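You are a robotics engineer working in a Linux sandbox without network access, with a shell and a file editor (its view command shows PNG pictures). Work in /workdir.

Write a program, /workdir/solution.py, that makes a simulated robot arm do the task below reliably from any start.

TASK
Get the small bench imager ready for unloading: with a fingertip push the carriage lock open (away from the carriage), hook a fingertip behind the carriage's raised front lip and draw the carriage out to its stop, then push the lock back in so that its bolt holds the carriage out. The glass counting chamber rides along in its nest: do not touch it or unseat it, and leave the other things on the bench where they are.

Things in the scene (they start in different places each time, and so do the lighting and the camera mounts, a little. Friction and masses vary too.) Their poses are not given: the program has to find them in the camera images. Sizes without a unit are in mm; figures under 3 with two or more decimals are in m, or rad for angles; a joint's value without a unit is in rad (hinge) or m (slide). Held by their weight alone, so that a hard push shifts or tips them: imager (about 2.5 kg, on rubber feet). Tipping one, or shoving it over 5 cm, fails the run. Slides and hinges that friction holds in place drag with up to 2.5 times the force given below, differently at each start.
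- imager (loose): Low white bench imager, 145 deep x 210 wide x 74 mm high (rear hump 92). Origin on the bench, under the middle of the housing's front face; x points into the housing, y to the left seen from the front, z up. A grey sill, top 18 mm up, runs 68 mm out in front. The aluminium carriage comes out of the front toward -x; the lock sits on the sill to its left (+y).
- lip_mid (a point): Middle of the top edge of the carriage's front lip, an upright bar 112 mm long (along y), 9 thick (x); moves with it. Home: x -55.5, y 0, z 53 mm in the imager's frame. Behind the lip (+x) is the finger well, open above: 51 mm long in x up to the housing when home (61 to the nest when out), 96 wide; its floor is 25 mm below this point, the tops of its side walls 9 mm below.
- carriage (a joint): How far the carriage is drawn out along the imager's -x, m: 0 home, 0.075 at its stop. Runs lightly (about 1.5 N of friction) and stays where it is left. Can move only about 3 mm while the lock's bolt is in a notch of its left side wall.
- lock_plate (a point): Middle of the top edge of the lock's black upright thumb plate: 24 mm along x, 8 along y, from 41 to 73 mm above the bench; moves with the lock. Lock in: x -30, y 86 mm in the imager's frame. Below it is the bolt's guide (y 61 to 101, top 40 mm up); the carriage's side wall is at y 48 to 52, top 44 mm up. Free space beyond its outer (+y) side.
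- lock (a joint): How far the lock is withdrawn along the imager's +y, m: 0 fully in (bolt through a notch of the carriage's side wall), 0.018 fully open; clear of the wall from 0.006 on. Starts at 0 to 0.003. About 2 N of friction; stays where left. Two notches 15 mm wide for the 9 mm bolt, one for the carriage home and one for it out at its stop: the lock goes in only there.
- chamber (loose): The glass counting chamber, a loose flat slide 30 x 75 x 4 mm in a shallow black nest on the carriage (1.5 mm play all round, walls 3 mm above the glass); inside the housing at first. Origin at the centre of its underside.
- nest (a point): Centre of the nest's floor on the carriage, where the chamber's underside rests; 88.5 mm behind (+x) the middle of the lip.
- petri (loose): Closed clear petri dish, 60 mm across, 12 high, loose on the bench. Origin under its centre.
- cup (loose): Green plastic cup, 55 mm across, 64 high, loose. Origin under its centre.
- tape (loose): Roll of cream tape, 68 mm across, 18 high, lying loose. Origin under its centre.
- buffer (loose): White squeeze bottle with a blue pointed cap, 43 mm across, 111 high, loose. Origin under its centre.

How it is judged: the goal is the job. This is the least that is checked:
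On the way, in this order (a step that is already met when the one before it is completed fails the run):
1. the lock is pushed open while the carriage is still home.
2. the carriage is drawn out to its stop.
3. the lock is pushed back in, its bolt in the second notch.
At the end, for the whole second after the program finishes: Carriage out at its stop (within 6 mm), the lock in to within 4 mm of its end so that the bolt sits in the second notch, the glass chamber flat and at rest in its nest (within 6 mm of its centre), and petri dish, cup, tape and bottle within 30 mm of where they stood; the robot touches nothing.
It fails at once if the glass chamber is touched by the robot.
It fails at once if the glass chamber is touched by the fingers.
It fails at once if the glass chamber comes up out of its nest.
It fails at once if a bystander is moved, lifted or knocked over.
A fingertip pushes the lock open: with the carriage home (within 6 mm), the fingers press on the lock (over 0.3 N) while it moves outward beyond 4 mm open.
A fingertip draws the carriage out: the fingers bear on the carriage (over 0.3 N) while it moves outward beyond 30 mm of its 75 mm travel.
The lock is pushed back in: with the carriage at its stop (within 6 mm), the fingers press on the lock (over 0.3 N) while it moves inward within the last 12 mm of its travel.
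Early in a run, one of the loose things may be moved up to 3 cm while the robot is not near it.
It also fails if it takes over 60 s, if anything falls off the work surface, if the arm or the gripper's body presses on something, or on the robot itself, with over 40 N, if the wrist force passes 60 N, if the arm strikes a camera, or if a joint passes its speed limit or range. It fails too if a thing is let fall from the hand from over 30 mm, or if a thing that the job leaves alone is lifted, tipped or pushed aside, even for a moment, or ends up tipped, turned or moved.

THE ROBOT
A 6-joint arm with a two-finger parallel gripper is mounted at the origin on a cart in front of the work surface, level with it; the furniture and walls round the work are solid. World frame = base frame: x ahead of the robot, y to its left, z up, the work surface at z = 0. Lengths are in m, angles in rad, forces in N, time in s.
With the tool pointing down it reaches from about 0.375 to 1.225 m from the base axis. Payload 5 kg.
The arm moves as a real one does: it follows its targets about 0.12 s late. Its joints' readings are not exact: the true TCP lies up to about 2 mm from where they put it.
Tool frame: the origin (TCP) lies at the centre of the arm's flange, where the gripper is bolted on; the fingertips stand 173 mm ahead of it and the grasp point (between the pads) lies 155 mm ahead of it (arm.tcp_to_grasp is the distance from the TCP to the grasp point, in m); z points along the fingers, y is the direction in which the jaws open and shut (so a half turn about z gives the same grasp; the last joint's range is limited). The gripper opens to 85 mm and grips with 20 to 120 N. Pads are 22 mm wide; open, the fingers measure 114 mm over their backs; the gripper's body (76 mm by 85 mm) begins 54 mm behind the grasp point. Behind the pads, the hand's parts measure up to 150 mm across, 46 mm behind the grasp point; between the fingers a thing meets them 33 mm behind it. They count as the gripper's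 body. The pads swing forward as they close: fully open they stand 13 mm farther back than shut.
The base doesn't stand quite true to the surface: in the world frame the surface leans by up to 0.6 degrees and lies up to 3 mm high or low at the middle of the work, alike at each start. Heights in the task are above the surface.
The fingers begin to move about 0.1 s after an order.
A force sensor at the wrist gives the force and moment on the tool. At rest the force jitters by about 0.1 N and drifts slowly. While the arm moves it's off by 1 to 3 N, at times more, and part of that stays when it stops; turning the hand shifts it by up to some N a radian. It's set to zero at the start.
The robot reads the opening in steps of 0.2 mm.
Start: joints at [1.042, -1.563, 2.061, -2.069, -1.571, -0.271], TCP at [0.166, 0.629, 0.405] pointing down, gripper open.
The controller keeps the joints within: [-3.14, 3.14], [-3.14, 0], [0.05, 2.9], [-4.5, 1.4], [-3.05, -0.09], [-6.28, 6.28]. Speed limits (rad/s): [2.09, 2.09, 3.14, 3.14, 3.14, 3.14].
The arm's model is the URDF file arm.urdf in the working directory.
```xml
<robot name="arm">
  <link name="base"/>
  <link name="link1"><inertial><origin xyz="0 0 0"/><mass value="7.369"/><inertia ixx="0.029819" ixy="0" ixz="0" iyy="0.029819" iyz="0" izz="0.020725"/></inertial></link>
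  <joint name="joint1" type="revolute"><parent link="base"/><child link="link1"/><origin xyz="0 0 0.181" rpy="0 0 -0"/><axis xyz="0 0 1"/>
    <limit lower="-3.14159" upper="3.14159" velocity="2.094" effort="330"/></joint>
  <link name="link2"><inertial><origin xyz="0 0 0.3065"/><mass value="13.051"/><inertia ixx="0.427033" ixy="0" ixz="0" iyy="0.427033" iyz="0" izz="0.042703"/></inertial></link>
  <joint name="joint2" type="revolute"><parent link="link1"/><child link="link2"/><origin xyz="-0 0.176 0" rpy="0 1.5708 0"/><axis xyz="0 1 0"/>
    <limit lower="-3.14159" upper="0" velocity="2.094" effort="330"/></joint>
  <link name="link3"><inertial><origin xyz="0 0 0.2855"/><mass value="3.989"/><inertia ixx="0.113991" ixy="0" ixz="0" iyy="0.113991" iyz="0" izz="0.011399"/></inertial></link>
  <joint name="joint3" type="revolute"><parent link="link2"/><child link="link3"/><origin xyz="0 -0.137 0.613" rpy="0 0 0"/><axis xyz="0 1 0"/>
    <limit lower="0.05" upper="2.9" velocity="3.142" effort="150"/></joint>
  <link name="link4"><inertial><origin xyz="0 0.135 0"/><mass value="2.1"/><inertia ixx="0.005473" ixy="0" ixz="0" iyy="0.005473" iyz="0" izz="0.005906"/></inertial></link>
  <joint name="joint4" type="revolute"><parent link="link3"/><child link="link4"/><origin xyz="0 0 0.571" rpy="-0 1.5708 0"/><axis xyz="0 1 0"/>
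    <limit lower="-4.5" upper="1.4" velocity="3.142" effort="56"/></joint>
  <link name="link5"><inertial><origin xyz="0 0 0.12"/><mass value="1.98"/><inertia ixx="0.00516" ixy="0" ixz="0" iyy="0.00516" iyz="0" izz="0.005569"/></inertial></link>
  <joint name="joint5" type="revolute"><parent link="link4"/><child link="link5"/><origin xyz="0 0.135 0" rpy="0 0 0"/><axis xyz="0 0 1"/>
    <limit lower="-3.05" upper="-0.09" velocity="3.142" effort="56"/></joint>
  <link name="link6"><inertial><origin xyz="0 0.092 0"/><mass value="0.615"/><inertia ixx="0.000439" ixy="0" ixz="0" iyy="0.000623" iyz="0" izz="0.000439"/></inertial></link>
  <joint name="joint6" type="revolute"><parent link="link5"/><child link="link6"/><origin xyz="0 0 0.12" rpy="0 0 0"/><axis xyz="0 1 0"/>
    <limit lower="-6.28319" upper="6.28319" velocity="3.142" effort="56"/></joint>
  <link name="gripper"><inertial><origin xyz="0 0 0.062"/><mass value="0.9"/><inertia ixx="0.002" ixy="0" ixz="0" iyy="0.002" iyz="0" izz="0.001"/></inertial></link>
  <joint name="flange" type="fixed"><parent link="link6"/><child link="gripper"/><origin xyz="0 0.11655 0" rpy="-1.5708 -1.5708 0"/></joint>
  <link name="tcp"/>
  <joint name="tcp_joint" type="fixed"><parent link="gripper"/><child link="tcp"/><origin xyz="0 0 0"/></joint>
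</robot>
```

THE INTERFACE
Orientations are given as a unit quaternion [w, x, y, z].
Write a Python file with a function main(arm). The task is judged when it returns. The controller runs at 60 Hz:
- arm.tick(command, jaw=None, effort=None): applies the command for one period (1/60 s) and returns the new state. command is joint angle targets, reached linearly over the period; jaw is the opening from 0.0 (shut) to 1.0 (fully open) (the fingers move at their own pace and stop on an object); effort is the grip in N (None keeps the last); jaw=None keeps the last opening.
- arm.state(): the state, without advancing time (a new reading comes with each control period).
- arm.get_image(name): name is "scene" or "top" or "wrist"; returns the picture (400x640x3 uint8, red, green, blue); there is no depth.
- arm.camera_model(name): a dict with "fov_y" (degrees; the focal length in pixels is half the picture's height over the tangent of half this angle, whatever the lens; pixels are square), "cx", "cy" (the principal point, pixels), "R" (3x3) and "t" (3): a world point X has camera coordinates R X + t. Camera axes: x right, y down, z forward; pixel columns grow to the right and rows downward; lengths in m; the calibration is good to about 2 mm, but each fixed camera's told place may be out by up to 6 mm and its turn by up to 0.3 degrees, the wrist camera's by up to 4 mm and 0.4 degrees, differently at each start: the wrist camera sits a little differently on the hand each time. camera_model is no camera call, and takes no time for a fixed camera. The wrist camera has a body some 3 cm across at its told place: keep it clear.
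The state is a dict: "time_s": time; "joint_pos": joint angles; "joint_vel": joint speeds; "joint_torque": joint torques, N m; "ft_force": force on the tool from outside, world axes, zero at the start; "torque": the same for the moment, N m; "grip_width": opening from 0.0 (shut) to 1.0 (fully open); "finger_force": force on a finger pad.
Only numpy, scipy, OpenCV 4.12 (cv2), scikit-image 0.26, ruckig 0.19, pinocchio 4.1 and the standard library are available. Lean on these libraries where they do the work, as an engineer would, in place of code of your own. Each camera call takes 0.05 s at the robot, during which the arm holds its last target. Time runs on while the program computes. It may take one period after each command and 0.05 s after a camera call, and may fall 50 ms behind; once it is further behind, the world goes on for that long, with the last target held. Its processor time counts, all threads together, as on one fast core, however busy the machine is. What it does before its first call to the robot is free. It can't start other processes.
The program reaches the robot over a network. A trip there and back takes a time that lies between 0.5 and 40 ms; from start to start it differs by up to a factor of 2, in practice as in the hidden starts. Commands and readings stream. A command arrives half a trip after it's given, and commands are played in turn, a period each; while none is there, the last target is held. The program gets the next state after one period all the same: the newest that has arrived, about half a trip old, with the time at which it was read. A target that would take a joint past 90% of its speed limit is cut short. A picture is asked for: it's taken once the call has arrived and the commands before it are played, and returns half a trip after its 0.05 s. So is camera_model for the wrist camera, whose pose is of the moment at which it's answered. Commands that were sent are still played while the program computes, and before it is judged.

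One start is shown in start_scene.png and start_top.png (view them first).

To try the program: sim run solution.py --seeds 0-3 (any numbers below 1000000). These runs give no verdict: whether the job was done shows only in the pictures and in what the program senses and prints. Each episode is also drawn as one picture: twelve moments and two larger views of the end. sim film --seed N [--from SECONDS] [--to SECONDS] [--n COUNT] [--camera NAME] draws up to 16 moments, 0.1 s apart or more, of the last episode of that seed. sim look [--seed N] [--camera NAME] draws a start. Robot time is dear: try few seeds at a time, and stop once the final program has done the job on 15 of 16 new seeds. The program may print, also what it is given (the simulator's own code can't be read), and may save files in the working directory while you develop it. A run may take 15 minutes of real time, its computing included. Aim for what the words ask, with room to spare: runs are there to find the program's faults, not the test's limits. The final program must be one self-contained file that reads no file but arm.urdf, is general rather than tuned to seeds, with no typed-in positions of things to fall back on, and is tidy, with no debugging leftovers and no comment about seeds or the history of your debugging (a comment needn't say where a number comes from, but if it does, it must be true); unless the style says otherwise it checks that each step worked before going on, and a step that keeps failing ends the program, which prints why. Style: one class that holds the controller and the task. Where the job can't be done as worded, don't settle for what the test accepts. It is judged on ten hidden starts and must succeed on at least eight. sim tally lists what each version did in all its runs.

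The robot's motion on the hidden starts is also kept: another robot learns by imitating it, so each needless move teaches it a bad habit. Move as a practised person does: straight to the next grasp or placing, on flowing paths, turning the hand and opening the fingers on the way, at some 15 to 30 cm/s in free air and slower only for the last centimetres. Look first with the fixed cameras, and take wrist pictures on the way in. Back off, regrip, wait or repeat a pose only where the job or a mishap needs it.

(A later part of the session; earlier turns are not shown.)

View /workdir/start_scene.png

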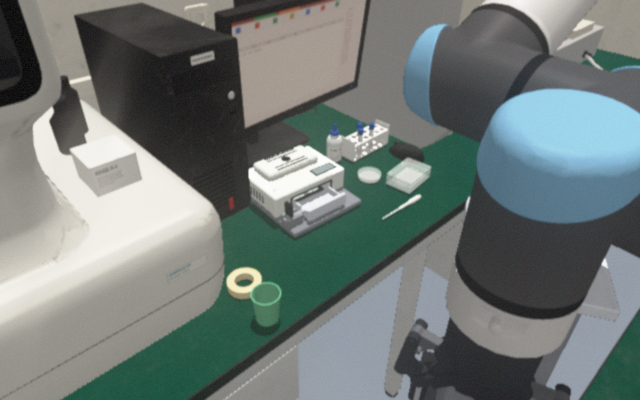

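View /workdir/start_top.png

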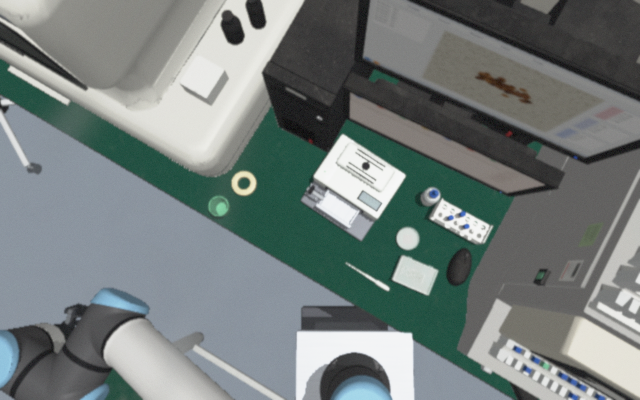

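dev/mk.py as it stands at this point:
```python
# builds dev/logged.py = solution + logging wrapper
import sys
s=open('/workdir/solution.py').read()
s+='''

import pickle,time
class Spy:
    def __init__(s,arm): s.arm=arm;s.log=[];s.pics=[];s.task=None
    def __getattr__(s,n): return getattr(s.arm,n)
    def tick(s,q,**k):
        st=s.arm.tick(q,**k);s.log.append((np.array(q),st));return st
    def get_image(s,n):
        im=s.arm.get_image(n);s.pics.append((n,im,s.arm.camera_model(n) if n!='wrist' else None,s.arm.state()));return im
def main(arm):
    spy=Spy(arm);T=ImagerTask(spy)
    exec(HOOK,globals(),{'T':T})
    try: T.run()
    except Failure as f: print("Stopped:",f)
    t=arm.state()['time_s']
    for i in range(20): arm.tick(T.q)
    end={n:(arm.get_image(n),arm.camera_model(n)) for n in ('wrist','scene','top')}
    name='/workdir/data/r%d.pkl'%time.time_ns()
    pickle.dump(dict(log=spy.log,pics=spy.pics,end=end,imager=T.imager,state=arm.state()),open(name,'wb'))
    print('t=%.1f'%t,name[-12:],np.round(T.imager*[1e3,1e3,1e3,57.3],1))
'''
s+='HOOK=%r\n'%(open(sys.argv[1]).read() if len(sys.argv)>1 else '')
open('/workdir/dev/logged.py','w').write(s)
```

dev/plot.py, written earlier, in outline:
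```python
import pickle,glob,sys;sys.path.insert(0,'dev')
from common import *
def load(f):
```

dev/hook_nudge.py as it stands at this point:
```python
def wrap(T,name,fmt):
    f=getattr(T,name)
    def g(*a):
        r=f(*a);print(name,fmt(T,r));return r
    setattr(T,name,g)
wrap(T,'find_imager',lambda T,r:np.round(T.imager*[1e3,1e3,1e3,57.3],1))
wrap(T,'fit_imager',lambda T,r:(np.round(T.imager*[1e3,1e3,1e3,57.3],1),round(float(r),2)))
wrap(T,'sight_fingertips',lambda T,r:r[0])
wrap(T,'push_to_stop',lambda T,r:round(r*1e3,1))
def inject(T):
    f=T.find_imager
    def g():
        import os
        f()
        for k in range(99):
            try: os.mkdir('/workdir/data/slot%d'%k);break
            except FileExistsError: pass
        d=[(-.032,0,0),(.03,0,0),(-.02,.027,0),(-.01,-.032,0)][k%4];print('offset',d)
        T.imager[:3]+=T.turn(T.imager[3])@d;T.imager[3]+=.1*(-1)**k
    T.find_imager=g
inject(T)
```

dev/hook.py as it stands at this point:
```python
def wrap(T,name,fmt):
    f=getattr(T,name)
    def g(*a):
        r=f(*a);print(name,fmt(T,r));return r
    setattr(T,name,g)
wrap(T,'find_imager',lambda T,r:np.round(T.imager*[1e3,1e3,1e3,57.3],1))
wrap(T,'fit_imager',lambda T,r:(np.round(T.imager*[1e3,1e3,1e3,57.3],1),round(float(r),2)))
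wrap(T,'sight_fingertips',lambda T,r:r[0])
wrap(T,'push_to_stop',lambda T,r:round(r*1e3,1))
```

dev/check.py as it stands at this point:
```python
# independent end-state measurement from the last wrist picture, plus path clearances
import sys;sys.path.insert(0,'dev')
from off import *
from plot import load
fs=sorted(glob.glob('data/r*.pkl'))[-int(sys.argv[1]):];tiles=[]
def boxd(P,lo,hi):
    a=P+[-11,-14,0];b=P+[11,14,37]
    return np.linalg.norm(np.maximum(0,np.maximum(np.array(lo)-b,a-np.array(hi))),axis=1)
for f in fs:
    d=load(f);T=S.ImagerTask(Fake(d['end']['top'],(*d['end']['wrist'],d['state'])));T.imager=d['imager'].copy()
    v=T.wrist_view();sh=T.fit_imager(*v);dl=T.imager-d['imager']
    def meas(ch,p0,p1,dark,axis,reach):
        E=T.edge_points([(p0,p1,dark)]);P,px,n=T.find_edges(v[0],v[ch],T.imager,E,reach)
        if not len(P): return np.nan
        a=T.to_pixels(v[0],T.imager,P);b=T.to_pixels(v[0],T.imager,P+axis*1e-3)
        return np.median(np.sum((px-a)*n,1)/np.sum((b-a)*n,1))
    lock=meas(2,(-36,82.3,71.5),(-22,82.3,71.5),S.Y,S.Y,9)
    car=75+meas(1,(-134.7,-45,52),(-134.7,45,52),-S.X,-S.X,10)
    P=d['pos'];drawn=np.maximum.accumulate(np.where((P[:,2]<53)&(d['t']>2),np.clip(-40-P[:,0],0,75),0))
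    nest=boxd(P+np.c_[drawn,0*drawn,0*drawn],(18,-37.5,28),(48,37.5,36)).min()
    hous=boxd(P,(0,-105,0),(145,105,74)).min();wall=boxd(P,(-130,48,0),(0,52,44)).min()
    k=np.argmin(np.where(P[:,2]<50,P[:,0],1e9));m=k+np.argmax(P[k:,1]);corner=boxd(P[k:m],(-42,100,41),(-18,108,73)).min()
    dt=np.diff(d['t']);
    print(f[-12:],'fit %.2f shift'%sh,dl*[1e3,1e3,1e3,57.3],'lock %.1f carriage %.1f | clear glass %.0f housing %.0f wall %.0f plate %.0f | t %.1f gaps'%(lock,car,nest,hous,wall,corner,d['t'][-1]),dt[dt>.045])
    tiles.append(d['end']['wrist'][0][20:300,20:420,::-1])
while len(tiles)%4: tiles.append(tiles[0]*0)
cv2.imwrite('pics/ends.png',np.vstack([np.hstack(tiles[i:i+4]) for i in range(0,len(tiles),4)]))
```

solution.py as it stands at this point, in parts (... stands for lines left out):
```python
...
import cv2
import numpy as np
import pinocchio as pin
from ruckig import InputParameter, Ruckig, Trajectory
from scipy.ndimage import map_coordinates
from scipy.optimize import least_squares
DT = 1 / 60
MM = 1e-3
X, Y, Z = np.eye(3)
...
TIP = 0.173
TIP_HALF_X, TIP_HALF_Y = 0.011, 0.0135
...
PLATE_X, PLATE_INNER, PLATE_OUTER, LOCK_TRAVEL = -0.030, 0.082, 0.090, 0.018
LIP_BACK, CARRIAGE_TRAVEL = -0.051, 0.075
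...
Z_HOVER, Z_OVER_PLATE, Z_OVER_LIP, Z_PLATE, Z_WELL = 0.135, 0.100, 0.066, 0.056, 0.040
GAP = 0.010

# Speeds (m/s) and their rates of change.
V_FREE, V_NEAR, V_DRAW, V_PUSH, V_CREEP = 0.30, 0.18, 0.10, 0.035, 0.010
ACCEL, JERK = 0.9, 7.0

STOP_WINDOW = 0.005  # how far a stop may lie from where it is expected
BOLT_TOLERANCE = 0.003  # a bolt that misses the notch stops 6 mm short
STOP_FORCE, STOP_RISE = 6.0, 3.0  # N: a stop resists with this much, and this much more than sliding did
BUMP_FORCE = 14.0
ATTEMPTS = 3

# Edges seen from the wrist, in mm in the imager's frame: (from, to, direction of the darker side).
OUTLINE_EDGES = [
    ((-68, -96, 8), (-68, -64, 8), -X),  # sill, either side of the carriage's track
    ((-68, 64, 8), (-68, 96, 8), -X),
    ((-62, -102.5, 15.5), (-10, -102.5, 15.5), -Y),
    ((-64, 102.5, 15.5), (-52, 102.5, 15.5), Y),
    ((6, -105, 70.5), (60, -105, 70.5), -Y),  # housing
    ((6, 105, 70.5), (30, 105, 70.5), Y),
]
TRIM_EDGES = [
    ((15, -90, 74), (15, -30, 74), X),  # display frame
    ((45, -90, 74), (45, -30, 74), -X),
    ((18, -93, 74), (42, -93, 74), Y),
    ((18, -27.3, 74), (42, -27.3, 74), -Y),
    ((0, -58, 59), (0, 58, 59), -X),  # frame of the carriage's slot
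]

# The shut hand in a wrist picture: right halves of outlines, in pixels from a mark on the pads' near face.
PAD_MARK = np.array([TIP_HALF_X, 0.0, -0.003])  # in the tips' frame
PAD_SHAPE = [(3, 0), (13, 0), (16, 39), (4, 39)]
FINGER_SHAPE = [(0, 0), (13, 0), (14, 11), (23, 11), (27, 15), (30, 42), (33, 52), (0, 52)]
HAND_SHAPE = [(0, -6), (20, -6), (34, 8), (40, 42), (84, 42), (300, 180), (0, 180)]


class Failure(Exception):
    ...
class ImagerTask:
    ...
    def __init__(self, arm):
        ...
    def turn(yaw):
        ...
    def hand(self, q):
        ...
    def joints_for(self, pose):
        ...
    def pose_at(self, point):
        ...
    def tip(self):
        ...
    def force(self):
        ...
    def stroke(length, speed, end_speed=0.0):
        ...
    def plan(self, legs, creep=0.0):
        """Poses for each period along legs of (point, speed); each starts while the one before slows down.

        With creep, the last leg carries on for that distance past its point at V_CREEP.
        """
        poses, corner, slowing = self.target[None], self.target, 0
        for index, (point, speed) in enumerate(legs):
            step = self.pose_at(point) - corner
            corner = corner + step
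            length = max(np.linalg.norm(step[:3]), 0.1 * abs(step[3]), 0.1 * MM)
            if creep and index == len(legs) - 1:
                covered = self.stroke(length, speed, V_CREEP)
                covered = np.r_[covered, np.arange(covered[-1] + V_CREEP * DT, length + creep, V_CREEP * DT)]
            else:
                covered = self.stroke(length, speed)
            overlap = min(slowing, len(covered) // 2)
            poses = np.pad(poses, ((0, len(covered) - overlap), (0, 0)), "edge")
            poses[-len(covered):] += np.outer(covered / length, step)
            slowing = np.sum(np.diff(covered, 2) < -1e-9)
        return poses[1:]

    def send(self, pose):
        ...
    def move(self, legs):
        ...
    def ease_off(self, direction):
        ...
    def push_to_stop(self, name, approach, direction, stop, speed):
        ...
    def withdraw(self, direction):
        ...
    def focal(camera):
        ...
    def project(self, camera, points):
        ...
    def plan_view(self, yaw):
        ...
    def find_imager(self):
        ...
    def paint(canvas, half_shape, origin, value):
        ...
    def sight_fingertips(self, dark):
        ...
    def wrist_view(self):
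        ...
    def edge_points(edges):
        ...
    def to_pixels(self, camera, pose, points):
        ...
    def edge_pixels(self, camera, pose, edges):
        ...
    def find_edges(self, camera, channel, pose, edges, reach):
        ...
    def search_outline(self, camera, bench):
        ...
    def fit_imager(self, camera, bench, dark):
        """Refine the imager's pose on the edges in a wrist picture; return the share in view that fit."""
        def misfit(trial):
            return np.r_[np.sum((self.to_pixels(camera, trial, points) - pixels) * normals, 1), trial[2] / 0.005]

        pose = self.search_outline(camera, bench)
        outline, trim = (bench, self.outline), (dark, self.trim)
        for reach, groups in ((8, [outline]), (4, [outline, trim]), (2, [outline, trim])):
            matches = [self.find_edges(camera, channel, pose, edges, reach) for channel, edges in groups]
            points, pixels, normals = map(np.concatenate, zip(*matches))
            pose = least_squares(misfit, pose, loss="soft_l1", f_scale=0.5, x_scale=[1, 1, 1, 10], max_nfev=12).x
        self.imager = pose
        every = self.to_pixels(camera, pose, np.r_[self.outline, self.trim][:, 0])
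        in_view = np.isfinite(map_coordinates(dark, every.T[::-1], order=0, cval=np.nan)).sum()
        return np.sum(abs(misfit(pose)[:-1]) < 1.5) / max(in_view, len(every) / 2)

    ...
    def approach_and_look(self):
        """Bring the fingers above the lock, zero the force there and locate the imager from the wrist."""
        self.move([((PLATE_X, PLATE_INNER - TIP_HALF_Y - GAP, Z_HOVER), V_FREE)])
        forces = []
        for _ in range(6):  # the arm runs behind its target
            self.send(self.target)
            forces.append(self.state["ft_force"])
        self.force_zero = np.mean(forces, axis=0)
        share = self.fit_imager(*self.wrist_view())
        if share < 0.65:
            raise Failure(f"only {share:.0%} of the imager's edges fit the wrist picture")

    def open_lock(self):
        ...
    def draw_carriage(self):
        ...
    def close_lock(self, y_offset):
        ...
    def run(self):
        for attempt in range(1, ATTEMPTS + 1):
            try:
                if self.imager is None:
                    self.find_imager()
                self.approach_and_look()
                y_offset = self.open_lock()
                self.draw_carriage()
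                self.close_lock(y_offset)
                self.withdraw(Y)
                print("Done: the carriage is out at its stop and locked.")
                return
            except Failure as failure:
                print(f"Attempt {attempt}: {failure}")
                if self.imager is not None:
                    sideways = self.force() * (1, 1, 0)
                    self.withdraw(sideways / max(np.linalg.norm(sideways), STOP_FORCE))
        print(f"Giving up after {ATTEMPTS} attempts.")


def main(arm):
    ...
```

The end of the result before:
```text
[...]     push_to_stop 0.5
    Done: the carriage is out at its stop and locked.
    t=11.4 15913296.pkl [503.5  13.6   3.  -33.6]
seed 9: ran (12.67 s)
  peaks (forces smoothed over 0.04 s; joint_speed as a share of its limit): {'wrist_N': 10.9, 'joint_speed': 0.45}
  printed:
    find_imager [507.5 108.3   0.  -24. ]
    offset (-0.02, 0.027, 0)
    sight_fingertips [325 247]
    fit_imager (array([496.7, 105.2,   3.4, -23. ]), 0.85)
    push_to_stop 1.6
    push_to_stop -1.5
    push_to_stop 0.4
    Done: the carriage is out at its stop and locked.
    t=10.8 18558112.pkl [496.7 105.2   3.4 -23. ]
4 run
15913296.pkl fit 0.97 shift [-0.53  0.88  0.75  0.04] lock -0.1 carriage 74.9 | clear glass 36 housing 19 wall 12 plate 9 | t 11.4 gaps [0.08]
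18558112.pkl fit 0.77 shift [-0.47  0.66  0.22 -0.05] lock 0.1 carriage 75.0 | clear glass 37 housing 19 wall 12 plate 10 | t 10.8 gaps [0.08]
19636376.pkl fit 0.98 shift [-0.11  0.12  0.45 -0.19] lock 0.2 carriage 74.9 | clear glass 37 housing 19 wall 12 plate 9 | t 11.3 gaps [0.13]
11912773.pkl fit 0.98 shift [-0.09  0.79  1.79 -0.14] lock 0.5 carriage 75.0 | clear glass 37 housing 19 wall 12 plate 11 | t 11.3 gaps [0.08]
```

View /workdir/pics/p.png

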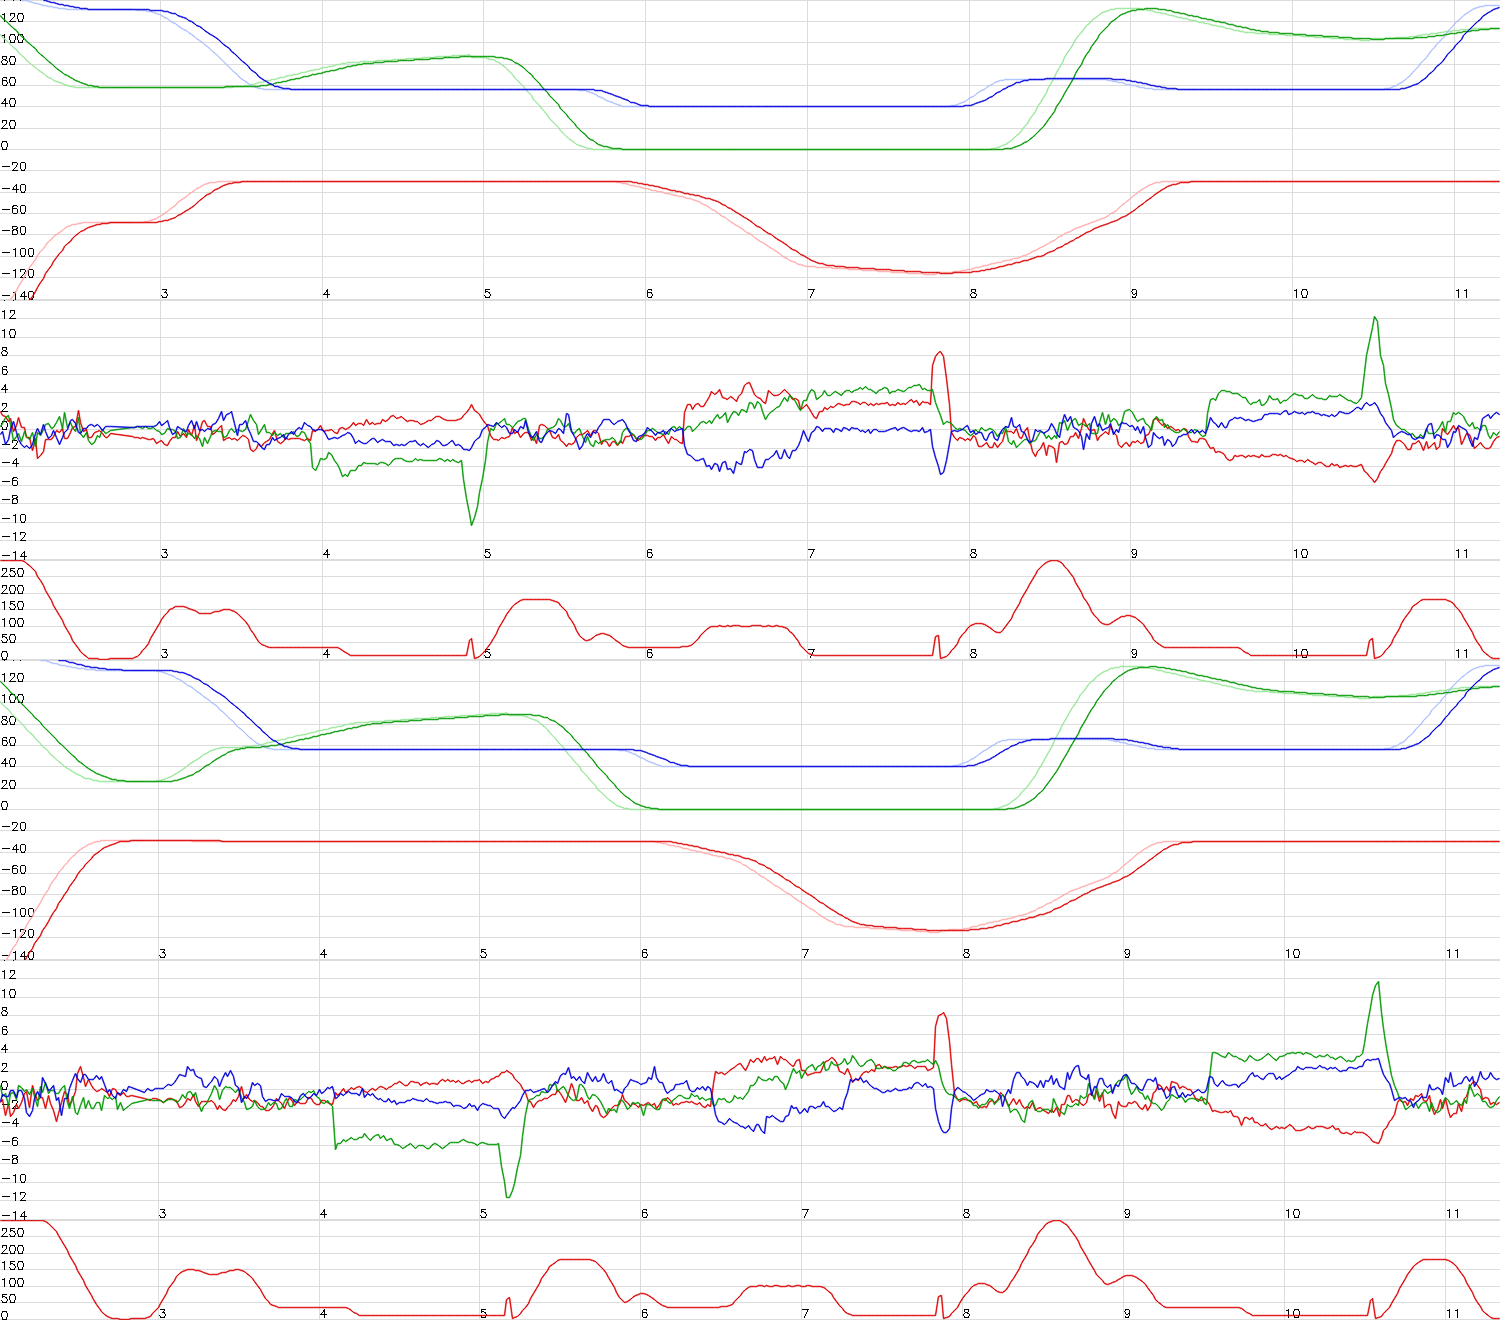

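```bash
cd /workdir; python3 - <<'E'
s=open('solution.py').read()
def rep(a,b):
    global s
    assert s.count(a)==1,a
    s=s.replace(a,b)
rep("0.0, -0.003])","0.0, -0.004])")
rep('''Refine the imager's pose on the edges in a wrist picture; return the share in view that fit."""''','''The imager's pose fitted to its edges in a wrist picture, and the share of those in view that fit."""''')
rep("        self.imager = pose\n","")
rep("        return np.sum(abs(misfit","        return pose, np.sum(abs(misfit")
rep("        share = self.fit_imager(","        pose, share = self.fit_imager(")
rep('''edges fit the wrist picture")
''','''edges fit the wrist picture")
        self.imager = pose
''')
open('solution.py','w').write(s)
E
sed -i 's/(np.round(T.imager\*\[1e3,1e3,1e3,57.3\],1),round(float(r),2))/round(float(r[1]),2)/' dev/hook.py
sed -i 's/sh=T.fit_imager(\*v);/T.imager,sh=T.fit_imager(*v);/' dev/check.py
cat dev/hook.py > dev/hook_retry.py; cat >> dev/hook_retry.py <<'E'
def inject(T):
    import os
    for k in range(99):
        try: os.mkdir('/workdir/data/slot%d'%k);break
        except FileExistsError: pass
    f=T.push_to_stop;used=[]
    def g(name,approach,direction,stop,speed):
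        if name.startswith('draw') and not used:
            used.append(1);short=[.006,.035][k%2];print('short by',short)
            T.move(approach+[(np.array(stop)+short*X,speed)])
            for i in range(15): T.send(T.target)
            if k%2: raise Failure('injected')
            return 0
        return f(name,approach,direction,stop,speed)
    T.push_to_stop=g
inject(T)
E
python3 dev/mk.py dev/hook_retry.py; sim run dev/logged.py --seeds 10-11 | grep -v drawn; python3 dev/check.py 2; python3 dev/plot.py 2
```

View /workdir/pics/p.png

```text
seed 10: ran (20.9 s, 0.05 s of it while the program computed)
  peaks (forces smoothed over 0.04 s; joint_speed as a share of its limit): {'wrist_N': 11.44, 'joint_speed': 0.37}
  printed:
    find_imager [517.6  31.5   0.  -36. ]
    sight_fingertips [315 247]
    fit_imager 0.97
    push_to_stop 1.5
    short by 0.006
    push_to_stop -4.9
    Attempt 1: closing the lock: the bolt stopped 5 mm short
    sight_fingertips [315 247]
    fit_imager 0.97
    push_to_stop 1.6
    push_to_stop 1.6
    push_to_stop 0.4
    Done: the carriage is out at its stop and locked.
    t=19.1 14290894.pkl [517.6  28.4   1.2 -35.7]
seed 11: ran (18.78 s, 0.05 s of it while the program computed)
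  peaks (forces smoothed over 0.04 s; joint_speed as a share of its limit): {'wrist_N': 11.07, 'joint_speed': 0.41}
  printed:
    find_imager [490.7  14.8   0.  -28. ]
    sight_fingertips [323 250]
    fit_imager 0.98
    push_to_stop 0.6
    short by 0.035
    Attempt 1: injected
    sight_fingertips [323 249]
    fit_imager 0.96
    push_to_stop 0.3
    push_to_stop 1.8
    push_to_stop 0.3
    Done: the carriage is out at its stop and locked.
    t=17.0 67163531.pkl [499.2  12.3   0.7 -26.1]
2 run
67163531.pkl fit 0.96 shift [-0.41  0.52  0.42 -0.08] lock -0.2 carriage 75.1 | clear glass 23 housing 19 wall 12 plate 9 | t 17.0 gaps [0.12 0.07]
14290894.pkl fit 0.96 shift [-0.01  0.78  1.09 -0.12] lock 0.6 carriage 74.8 | clear glass 20 housing 19 wall 12 plate 10 | t 19.1 gaps [0.13 0.08]
```

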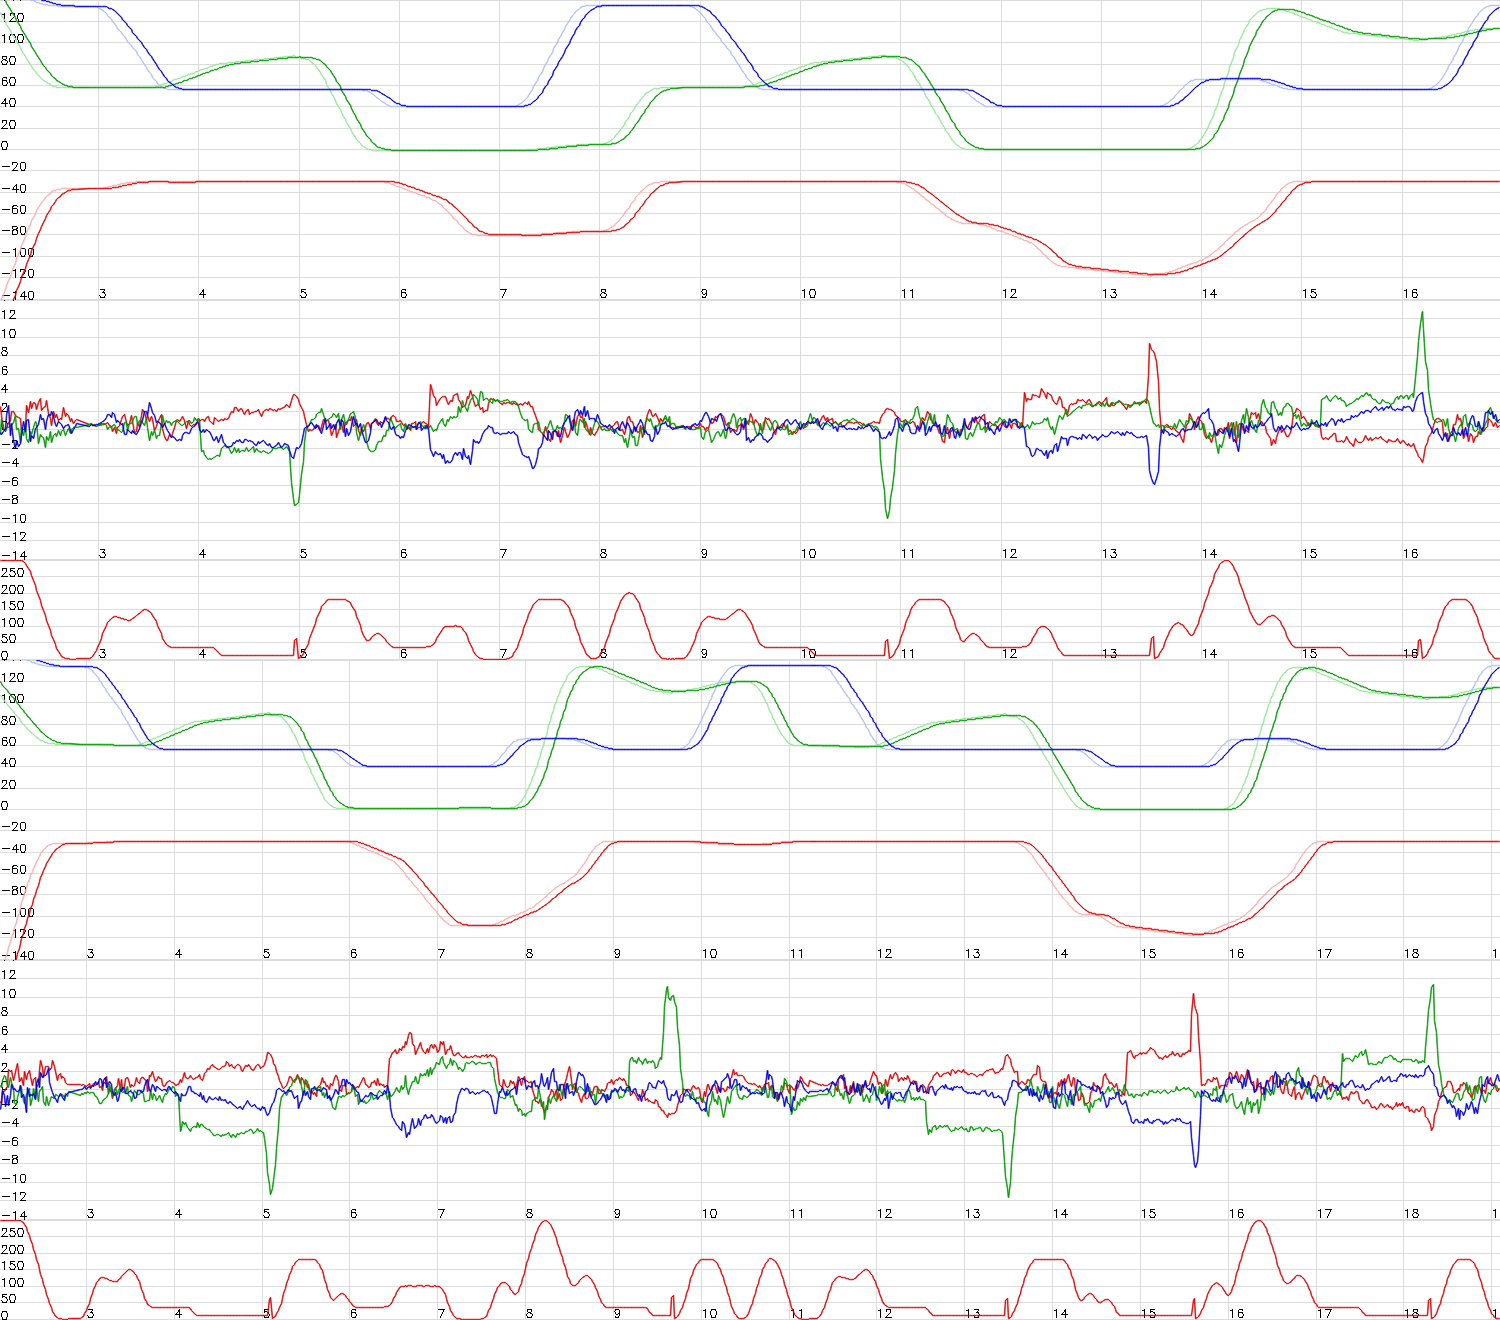

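```bash
cd /workdir; cat > dev/marg.py <<'E'
import sys;sys.path.insert(0,'dev')
from plot import *
np.set_printoptions(precision=1,suppress=True,linewidth=200)
for f in sorted(glob.glob('data/r*.pkl'))[-int(sys.argv[1]):]:
    d=load(f);C=d['cmd'];V=np.diff(C,axis=0)*60;sp=np.linalg.norm(V,axis=1)
    ev=[i for i in range(200,len(V)) if abs(sp[i-1]-10)<1.5 and V[i]@V[i-1]<-100]
    k=np.argmax(np.diff(d['t'])>.06);F=d['F']-d['F'][k-5:k+1].mean(0)
    out=[];keep=np.ones(len(F),bool);keep[:k]=0
    for i in ev:
        u=V[i-1]/sp[i-1];u=np.round(u);r=-F@u
        rise=[r[j-1:j+1].min()-np.median(r[j-19:j-5]) for j in range(i-30,i-6)]
        out.append('slide %.1f noise %.1f'%(np.median(r[i-25:i-8]),max(rise))+str(r[i-3:i+8]));keep[i-8:i+14]=0
    n=np.linalg.norm(F,axis=1);b=max(n[j-3:j+1].min() for j in np.where(keep)[0])
    print(f[-12:],'bump stat %.1f'%b);print('   '+'\n   '.join(out))
E
python3 dev/marg.py 10
```

```text
18332536.pkl bump stat 5.7
   slide 3.5 noise 0.6[4.4 6.4 7.7 7.6 7.2 7.4 6.9 5.2 3.9 2.2 0.3]
   slide 3.4 noise 0.6[ 3.6  4.6  7.1  7.8  7.6  7.8  6.9  4.5  2.2 -0.5 -0.4]
   slide 3.6 noise 0.4[ 3.6  6.   7.6  9.1 10.2  9.4  7.1  5.3  4.6  2.5  0.9]
64780603.pkl bump stat 5.9
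   slide 3.1 noise 0.4[2.9 5.2 7.2 8.1 7.6 7.8 7.5 5.  4.2 2.4 0.6]
   slide 2.4 noise 0.3[ 2.7  2.5  6.2  7.4  8.1  7.4  7.2  4.9  3.4 -0.2 -0.8]
   slide 4.4 noise 0.6[ 4.1  6.   8.2  9.4 11.4 11.5 10.   7.4  6.5  4.8  2.8]
05322871.pkl bump stat 5.5
   slide 1.8 noise 0.4[ 1.7  3.5  6.2  7.6  8.8 10.3  8.4  6.9  5.5  3.3  1.5]
   slide 2.9 noise 0.3[ 3.2  5.2  9.2  9.7  9.8  9.9  9.8  6.6  3.2  0.3 -0.3]
   slide 2.5 noise 0.9[ 2.3  4.1  6.5  7.8  9.1 10.6 11.2 10.   7.3  5.8  4. ]
33626838.pkl bump stat 5.3
   slide 4.2 noise 0.5[ 3.8  4.5  7.4  9.2 10.8 11.  10.5  8.4  7.1  5.1  2.9]
   slide 1.1 noise 0.3[ 1.4  5.1  7.9  9.   8.7  8.2  8.2  6.2  4.5  0.1 -0.7]
   slide 3.8 noise 0.4[ 3.3  6.4  8.4  9.5 10.9 12.3 10.7  7.6  6.9  4.7  2.7]
15913296.pkl bump stat 6.6
   slide 3.7 noise 0.4[ 4.1  4.2  6.9  8.5  8.4  8.2  7.3  5.5  3.8  1.5 -0.1]
   slide 3.4 noise 0.4[ 3.3  3.3  7.4  8.1  7.6  7.8  7.1  4.6  1.9 -0.4 -0.4]
   slide 5.4 noise 0.4[ 5.5  8.3  9.9 11.5 12.2 10.4  9.2  7.7  6.5  4.1  2.5]
18558112.pkl bump stat 5.1
   slide 2.9 noise 0.5[ 3.2  5.3  7.5  9.1 10.4 10.2  8.5  7.5  5.8  3.8  1.7]
   slide 1.9 noise 0.6[ 1.9  2.4  6.7  9.1  9.4  8.9  8.   5.6  3.1  0.2 -0.4]
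   slide 2.5 noise 0.1[ 3.   5.1  7.   8.3  9.7 11.  11.1  7.5  6.3  4.3  3. ]
19636376.pkl bump stat 6.5
   slide 2.9 noise -0.0[ 3.   5.   7.1  8.7 10.   9.1  7.9  6.4  4.9  3.   1. ]
   slide 3.2 noise 0.7[ 3.4  3.2  7.4  8.3  8.9  8.9  8.4  6.   3.2  0.1 -0.4]
   slide 3.9 noise 0.7[ 3.9  6.6  8.4  9.9 11.4 12.7 12.1  8.4  7.3  5.4  4.2]
11912773.pkl bump stat 7.1
   slide 3.9 noise 0.4[3.9 6.5 8.  9.8 9.8 9.1 8.3 6.6 5.3 3.2 0.9]
   slide 3.0 noise 0.7[ 2.8  3.   7.5  8.7  8.7  8.9  8.3  5.8  3.3  0.1 -0.5]
   slide 5.4 noise 0.6[ 5.8  6.8  9.  10.7 12.1 13.1 13.5 10.2  8.5  6.3  4.6]
67163531.pkl bump stat 4.5
   slide 2.4 noise 0.2[ 2.5  5.8  7.6  8.3  8.2  7.9  7.1  5.   3.5  1.5 -0.1]
   slide -0.8 noise 0.5[3.2 5.3 6.7 8.6 9.7 8.8 7.5 6.3 4.5 2.7 0.7]
   slide 1.7 noise 0.2[ 1.8  4.8  8.2  7.6  7.4  7.2  6.3  4.2  1.2 -1.4 -1.1]
   slide 2.9 noise 0.7[ 3.4  5.6  7.8  9.4 11.4 12.7 10.7  7.3  6.3  4.3  2.7]
14290894.pkl bump stat 6.1
   slide 4.2 noise 0.6[ 4.7  6.3  8.4  9.7 10.8 10.2  9.3  7.6  5.8  3.4  1.4]
   slide 3.6 noise 4.0[11.8 10.5 10.2 10.6 10.7 10.1  9.5  7.3  5.3  2.9  1.3]
   slide 3.6 noise 0.4[ 3.9  4.1  7.2  8.8 10.1 11.1  9.4  7.3  5.9  4.   2.4]
   slide 2.8 noise 0.6[ 3.3  3.2  7.2  9.5  8.3  7.8  7.1  4.9  2.  -0.5 -0.4]
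   slide 3.8 noise 0.9[ 3.5  5.2  7.6  9.1 10.5 11.6 11.9  8.1  6.7  4.9  3.3]
```

```bash
cd /workdir; python3 - <<'E'
s=open('solution.py').read()
def rep(a,b):
    global s
    assert s.count(a)==1,a
    s=s.replace(a,b)
rep("STOP_FORCE, STOP_RISE = 6.0, 3.0","STOP_FORCE, STOP_RISE = 4.5, 1.8")
rep("BUMP_FORCE = 14.0\n","BUMP_FORCE = 11.0  # N: held anywhere else along a push, the fingers are blocked\n")
rep("0.1 * abs(step[3]), 0.1 * MM)\n","0.1 * abs(step[3]), 0.1 * MM)  # a radian counts as 10 cm\n")
rep('''        def misfit(trial):
''','''        def misfit(trial):  # pixels off each edge, and a weak pull toward the bench's height
''')
rep("self.withdraw(sideways / max(np.linalg.norm(sideways), STOP_FORCE))","self.withdraw(sideways / max(np.linalg.norm(sideways), STOP_FORCE))  # yield to any contact")
open('solution.py','w').write(s)
E
sed -n 120,190p solution.py; sed -n 335,410p solution.py; awk 'length>120' solution.py; sim run solution.py --seeds 100-103
```

```text
        return self.turn(self.imager[3]).T @ (self.hand(self.state["joint_pos"])[1] - self.imager[:3])

    def force(self):
        """Measured force on the hand in the imager's frame."""
        return self.turn(self.imager[3]).T @ (self.state["ft_force"] - self.force_zero)

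    # -------------------------------------------------------------------- motion

    @staticmethod
    def stroke(length, speed, end_speed=0.0):
        """Distance covered after each period of a jerk-limited stroke from rest."""
        limits = InputParameter(1)
        limits.current_position, limits.target_position = [0.0], [length]
        limits.target_velocity = [end_speed]
        limits.max_velocity, limits.max_acceleration, limits.max_jerk = [speed], [ACCEL], [JERK]
        profile = Trajectory(1)
        Ruckig(1).calculate(limits, profile)
        times = DT * np.arange(1, np.ceil(profile.duration / DT) + 1)
        return np.array([profile.at_time(t)[0][0] for t in times])

    def plan(self, legs, creep=0.0):
        """Poses for each period along legs of (point, speed); each starts while the one before slows down.

        With creep, the last leg carries on for that distance past its point at V_CREEP.
        """
        poses, corner, slowing = self.target[None], self.target, 0
        for index, (point, speed) in enumerate(legs):
            step = self.pose_at(point) - corner
            corner = corner + step
            length = max(np.linalg.norm(step[:3]), 0.1 * abs(step[3]), 0.1 * MM)  # a radian counts as 10 cm
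            if creep and index == len(legs) - 1:
                covered = self.stroke(length, speed, V_CREEP)
                covered = np.r_[covered, np.arange(covered[-1] + V_CREEP * DT, length + creep, V_CREEP * DT)]
            else:
                covered = self.stroke(length, speed)
            overlap = min(slowing, len(covered) // 2)
            poses = np.pad(poses, ((0, len(covered) - overlap), (0, 0)), "edge")
            poses[-len(covered):] += np.outer(covered / length, step)
            slowing = np.sum(np.diff(covered, 2) < -1e-9)
        return poses[1:]

    def send(self, pose):
        self.target = pose
        self.q = self.joints_for(pose)
        self.state = self.arm.tick(self.q, jaw=0.0)

    def move(self, legs):
        for pose in self.plan(legs):
            self.send(pose)

    def ease_off(self, direction):
        """Halt, with the target a little way along direction from where the fingers are."""
        self.send(self.pose_at(self.tip() + 0.5 * MM * direction))

    def push_to_stop(self, name, approach, direction, stop, speed):
        """Follow the approach, then push along direction; return how far past `stop` the stop was felt."""
        forces = []
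        for pose in self.plan(approach + [(stop - STOP_WINDOW * direction, speed)], creep=2 * STOP_WINDOW + 2 * MM):
            self.send(pose)
            forces.append(self.force())
            past = (self.tip() - stop) @ direction
            if past > -STOP_WINDOW and len(forces) > 20:
                resistance = -np.dot(forces[-20:], direction)
                if resistance[-2:].min() > max(STOP_FORCE, np.median(resistance[:-6]) + STOP_RISE):
                    self.ease_off(-direction)
                    return past
            if np.linalg.norm(forces[-4:], axis=1).min() > BUMP_FORCE:
                self.ease_off(forces[-1] / np.linalg.norm(forces[-1]))
                raise Failure(f"{name}: the fingers were blocked {-past / MM:.0f} mm before the stop")
        raise Failure(f"{name}: no stop was felt")

        for reach, groups in ((8, [outline]), (4, [outline, trim]), (2, [outline, trim])):
            matches = [self.find_edges(camera, channel, pose, edges, reach) for channel, edges in groups]
            points, pixels, normals = map(np.concatenate, zip(*matches))
            pose = least_squares(misfit, pose, loss="soft_l1", f_scale=0.5, x_scale=[1, 1, 1, 10], max_nfev=12).x
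        every = self.to_pixels(camera, pose, np.r_[self.outline, self.trim][:, 0])
        in_view = np.isfinite(map_coordinates(dark, every.T[::-1], order=0, cval=np.nan)).sum()
        return pose, np.sum(abs(misfit(pose)[:-1]) < 1.5) / max(in_view, len(every) / 2)

    # ---------------------------------------------------------------------- task

    def approach_and_look(self):
        """Bring the fingers above the lock, zero the force there and locate the imager from the wrist."""
        self.move([((PLATE_X, PLATE_INNER - TIP_HALF_Y - GAP, Z_HOVER), V_FREE)])
        forces = []
        for _ in range(6):  # the arm runs behind its target
            self.send(self.target)
            forces.append(self.state["ft_force"])
        self.force_zero = np.mean(forces, axis=0)
        pose, share = self.fit_imager(*self.wrist_view())
        if share < 0.65:
            raise Failure(f"only {share:.0%} of the imager's edges fit the wrist picture")
        self.imager = pose

    def open_lock(self):
        """Push the thumb plate outward to its stop; return how far along y it is from where it was seen."""
        y = PLATE_INNER - TIP_HALF_Y
        approach = [((PLATE_X, y - GAP, Z_OVER_PLATE), V_NEAR), ((PLATE_X, y - GAP, Z_PLATE), V_NEAR)]
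        return self.push_to_stop("opening the lock", approach, Y, (PLATE_X, y + LOCK_TRAVEL, Z_PLATE), V_PUSH)

    def draw_carriage(self):
        """Dip into the well just behind the lip and draw the carriage to its stop."""
        x = LIP_BACK + TIP_HALF_X
        entry = x - self.drawn + GAP
        approach = [((entry, 0.0, Z_PLATE), V_NEAR), ((entry, 0.0, Z_WELL), V_NEAR)]
        if self.drawn < CARRIAGE_TRAVEL - 2 * GAP:
            approach.append(((entry - 1.6 * GAP, 0.0, Z_WELL), V_PUSH))  # meet the lip gently
        try:
            self.push_to_stop("drawing the carriage", approach, -X, (x - CARRIAGE_TRAVEL, 0.0, Z_WELL), V_DRAW)
        finally:  # a later attempt must dip behind the lip, not onto the glass
            self.drawn = np.clip(x - self.tip()[0], self.drawn, CARRIAGE_TRAVEL)

    def close_lock(self, y_offset):
        """Leave the well, go round the thumb plate and push it in until the bolt is through the notch."""
        y = PLATE_OUTER + TIP_HALF_Y + y_offset
        outside = y + LOCK_TRAVEL + GAP
        approach = [((self.tip()[0] + GAP, 0.0, Z_OVER_LIP), V_NEAR),
                    ((PLATE_X - 0.035, outside, Z_OVER_LIP), V_FREE),
                    ((PLATE_X, outside, Z_PLATE), V_NEAR)]
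        past = self.push_to_stop("closing the lock", approach, -Y, (PLATE_X, y, Z_PLATE), V_PUSH)
        if past < -BOLT_TOLERANCE:
            raise Failure(f"closing the lock: the bolt stopped {-past / MM:.0f} mm short")

    def run(self):
        for attempt in range(1, ATTEMPTS + 1):
            try:
                if self.imager is None:
                    self.find_imager()
                self.approach_and_look()
                y_offset = self.open_lock()
                self.draw_carriage()
                self.close_lock(y_offset)
                self.withdraw(Y)
                print("Done: the carriage is out at its stop and locked.")
                return
            except Failure as failure:
                print(f"Attempt {attempt}: {failure}")
                if self.imager is not None:
                    sideways = self.force() * (1, 1, 0)
                    self.withdraw(sideways / max(np.linalg.norm(sideways), STOP_FORCE))  # yield to any contact
        print(f"Giving up after {ATTEMPTS} attempts.")


def main(arm):
    ImagerTask(arm).run()
seed 100: refused: no start without overlap in 40 draws; the last: pc_a (pc_a_c0) and imager (imager_c0) overlap by 12.5 mm
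seed 101: ran (16.17 s)
  peaks (forces smoothed over 0.04 s; joint_speed as a share of its limit): {'wrist_N': 9.87, 'joint_speed': 0.38}
  printed:
    Attempt 1: drawing the carriage: the fingers were blocked 85 mm before the stop
    Done: the carriage is out at its stop and locked.
seed 102: ran (12.78 s)
  peaks (forces smoothed over 0.04 s; joint_speed as a share of its limit): {'wrist_N': 11.66, 'joint_speed': 0.4}
  printed:
    Done: the carriage is out at its stop and locked.
seed 103: ran (12.72 s)
  peaks (forces smoothed over 0.04 s; joint_speed as a share of its limit): {'wrist_N': 9.47, 'joint_speed': 0.4}
  printed:
    Done: the carriage is out at its stop and locked.
seed 101 drawn, picture: /workdir/pics/film_25_101.png
seed 102 drawn, picture: /workdir/pics/film_25_102.png
seed 103 drawn, picture: /workdir/pics/film_25_103.png
4 run; prints shown for 3 of 4 runs
```

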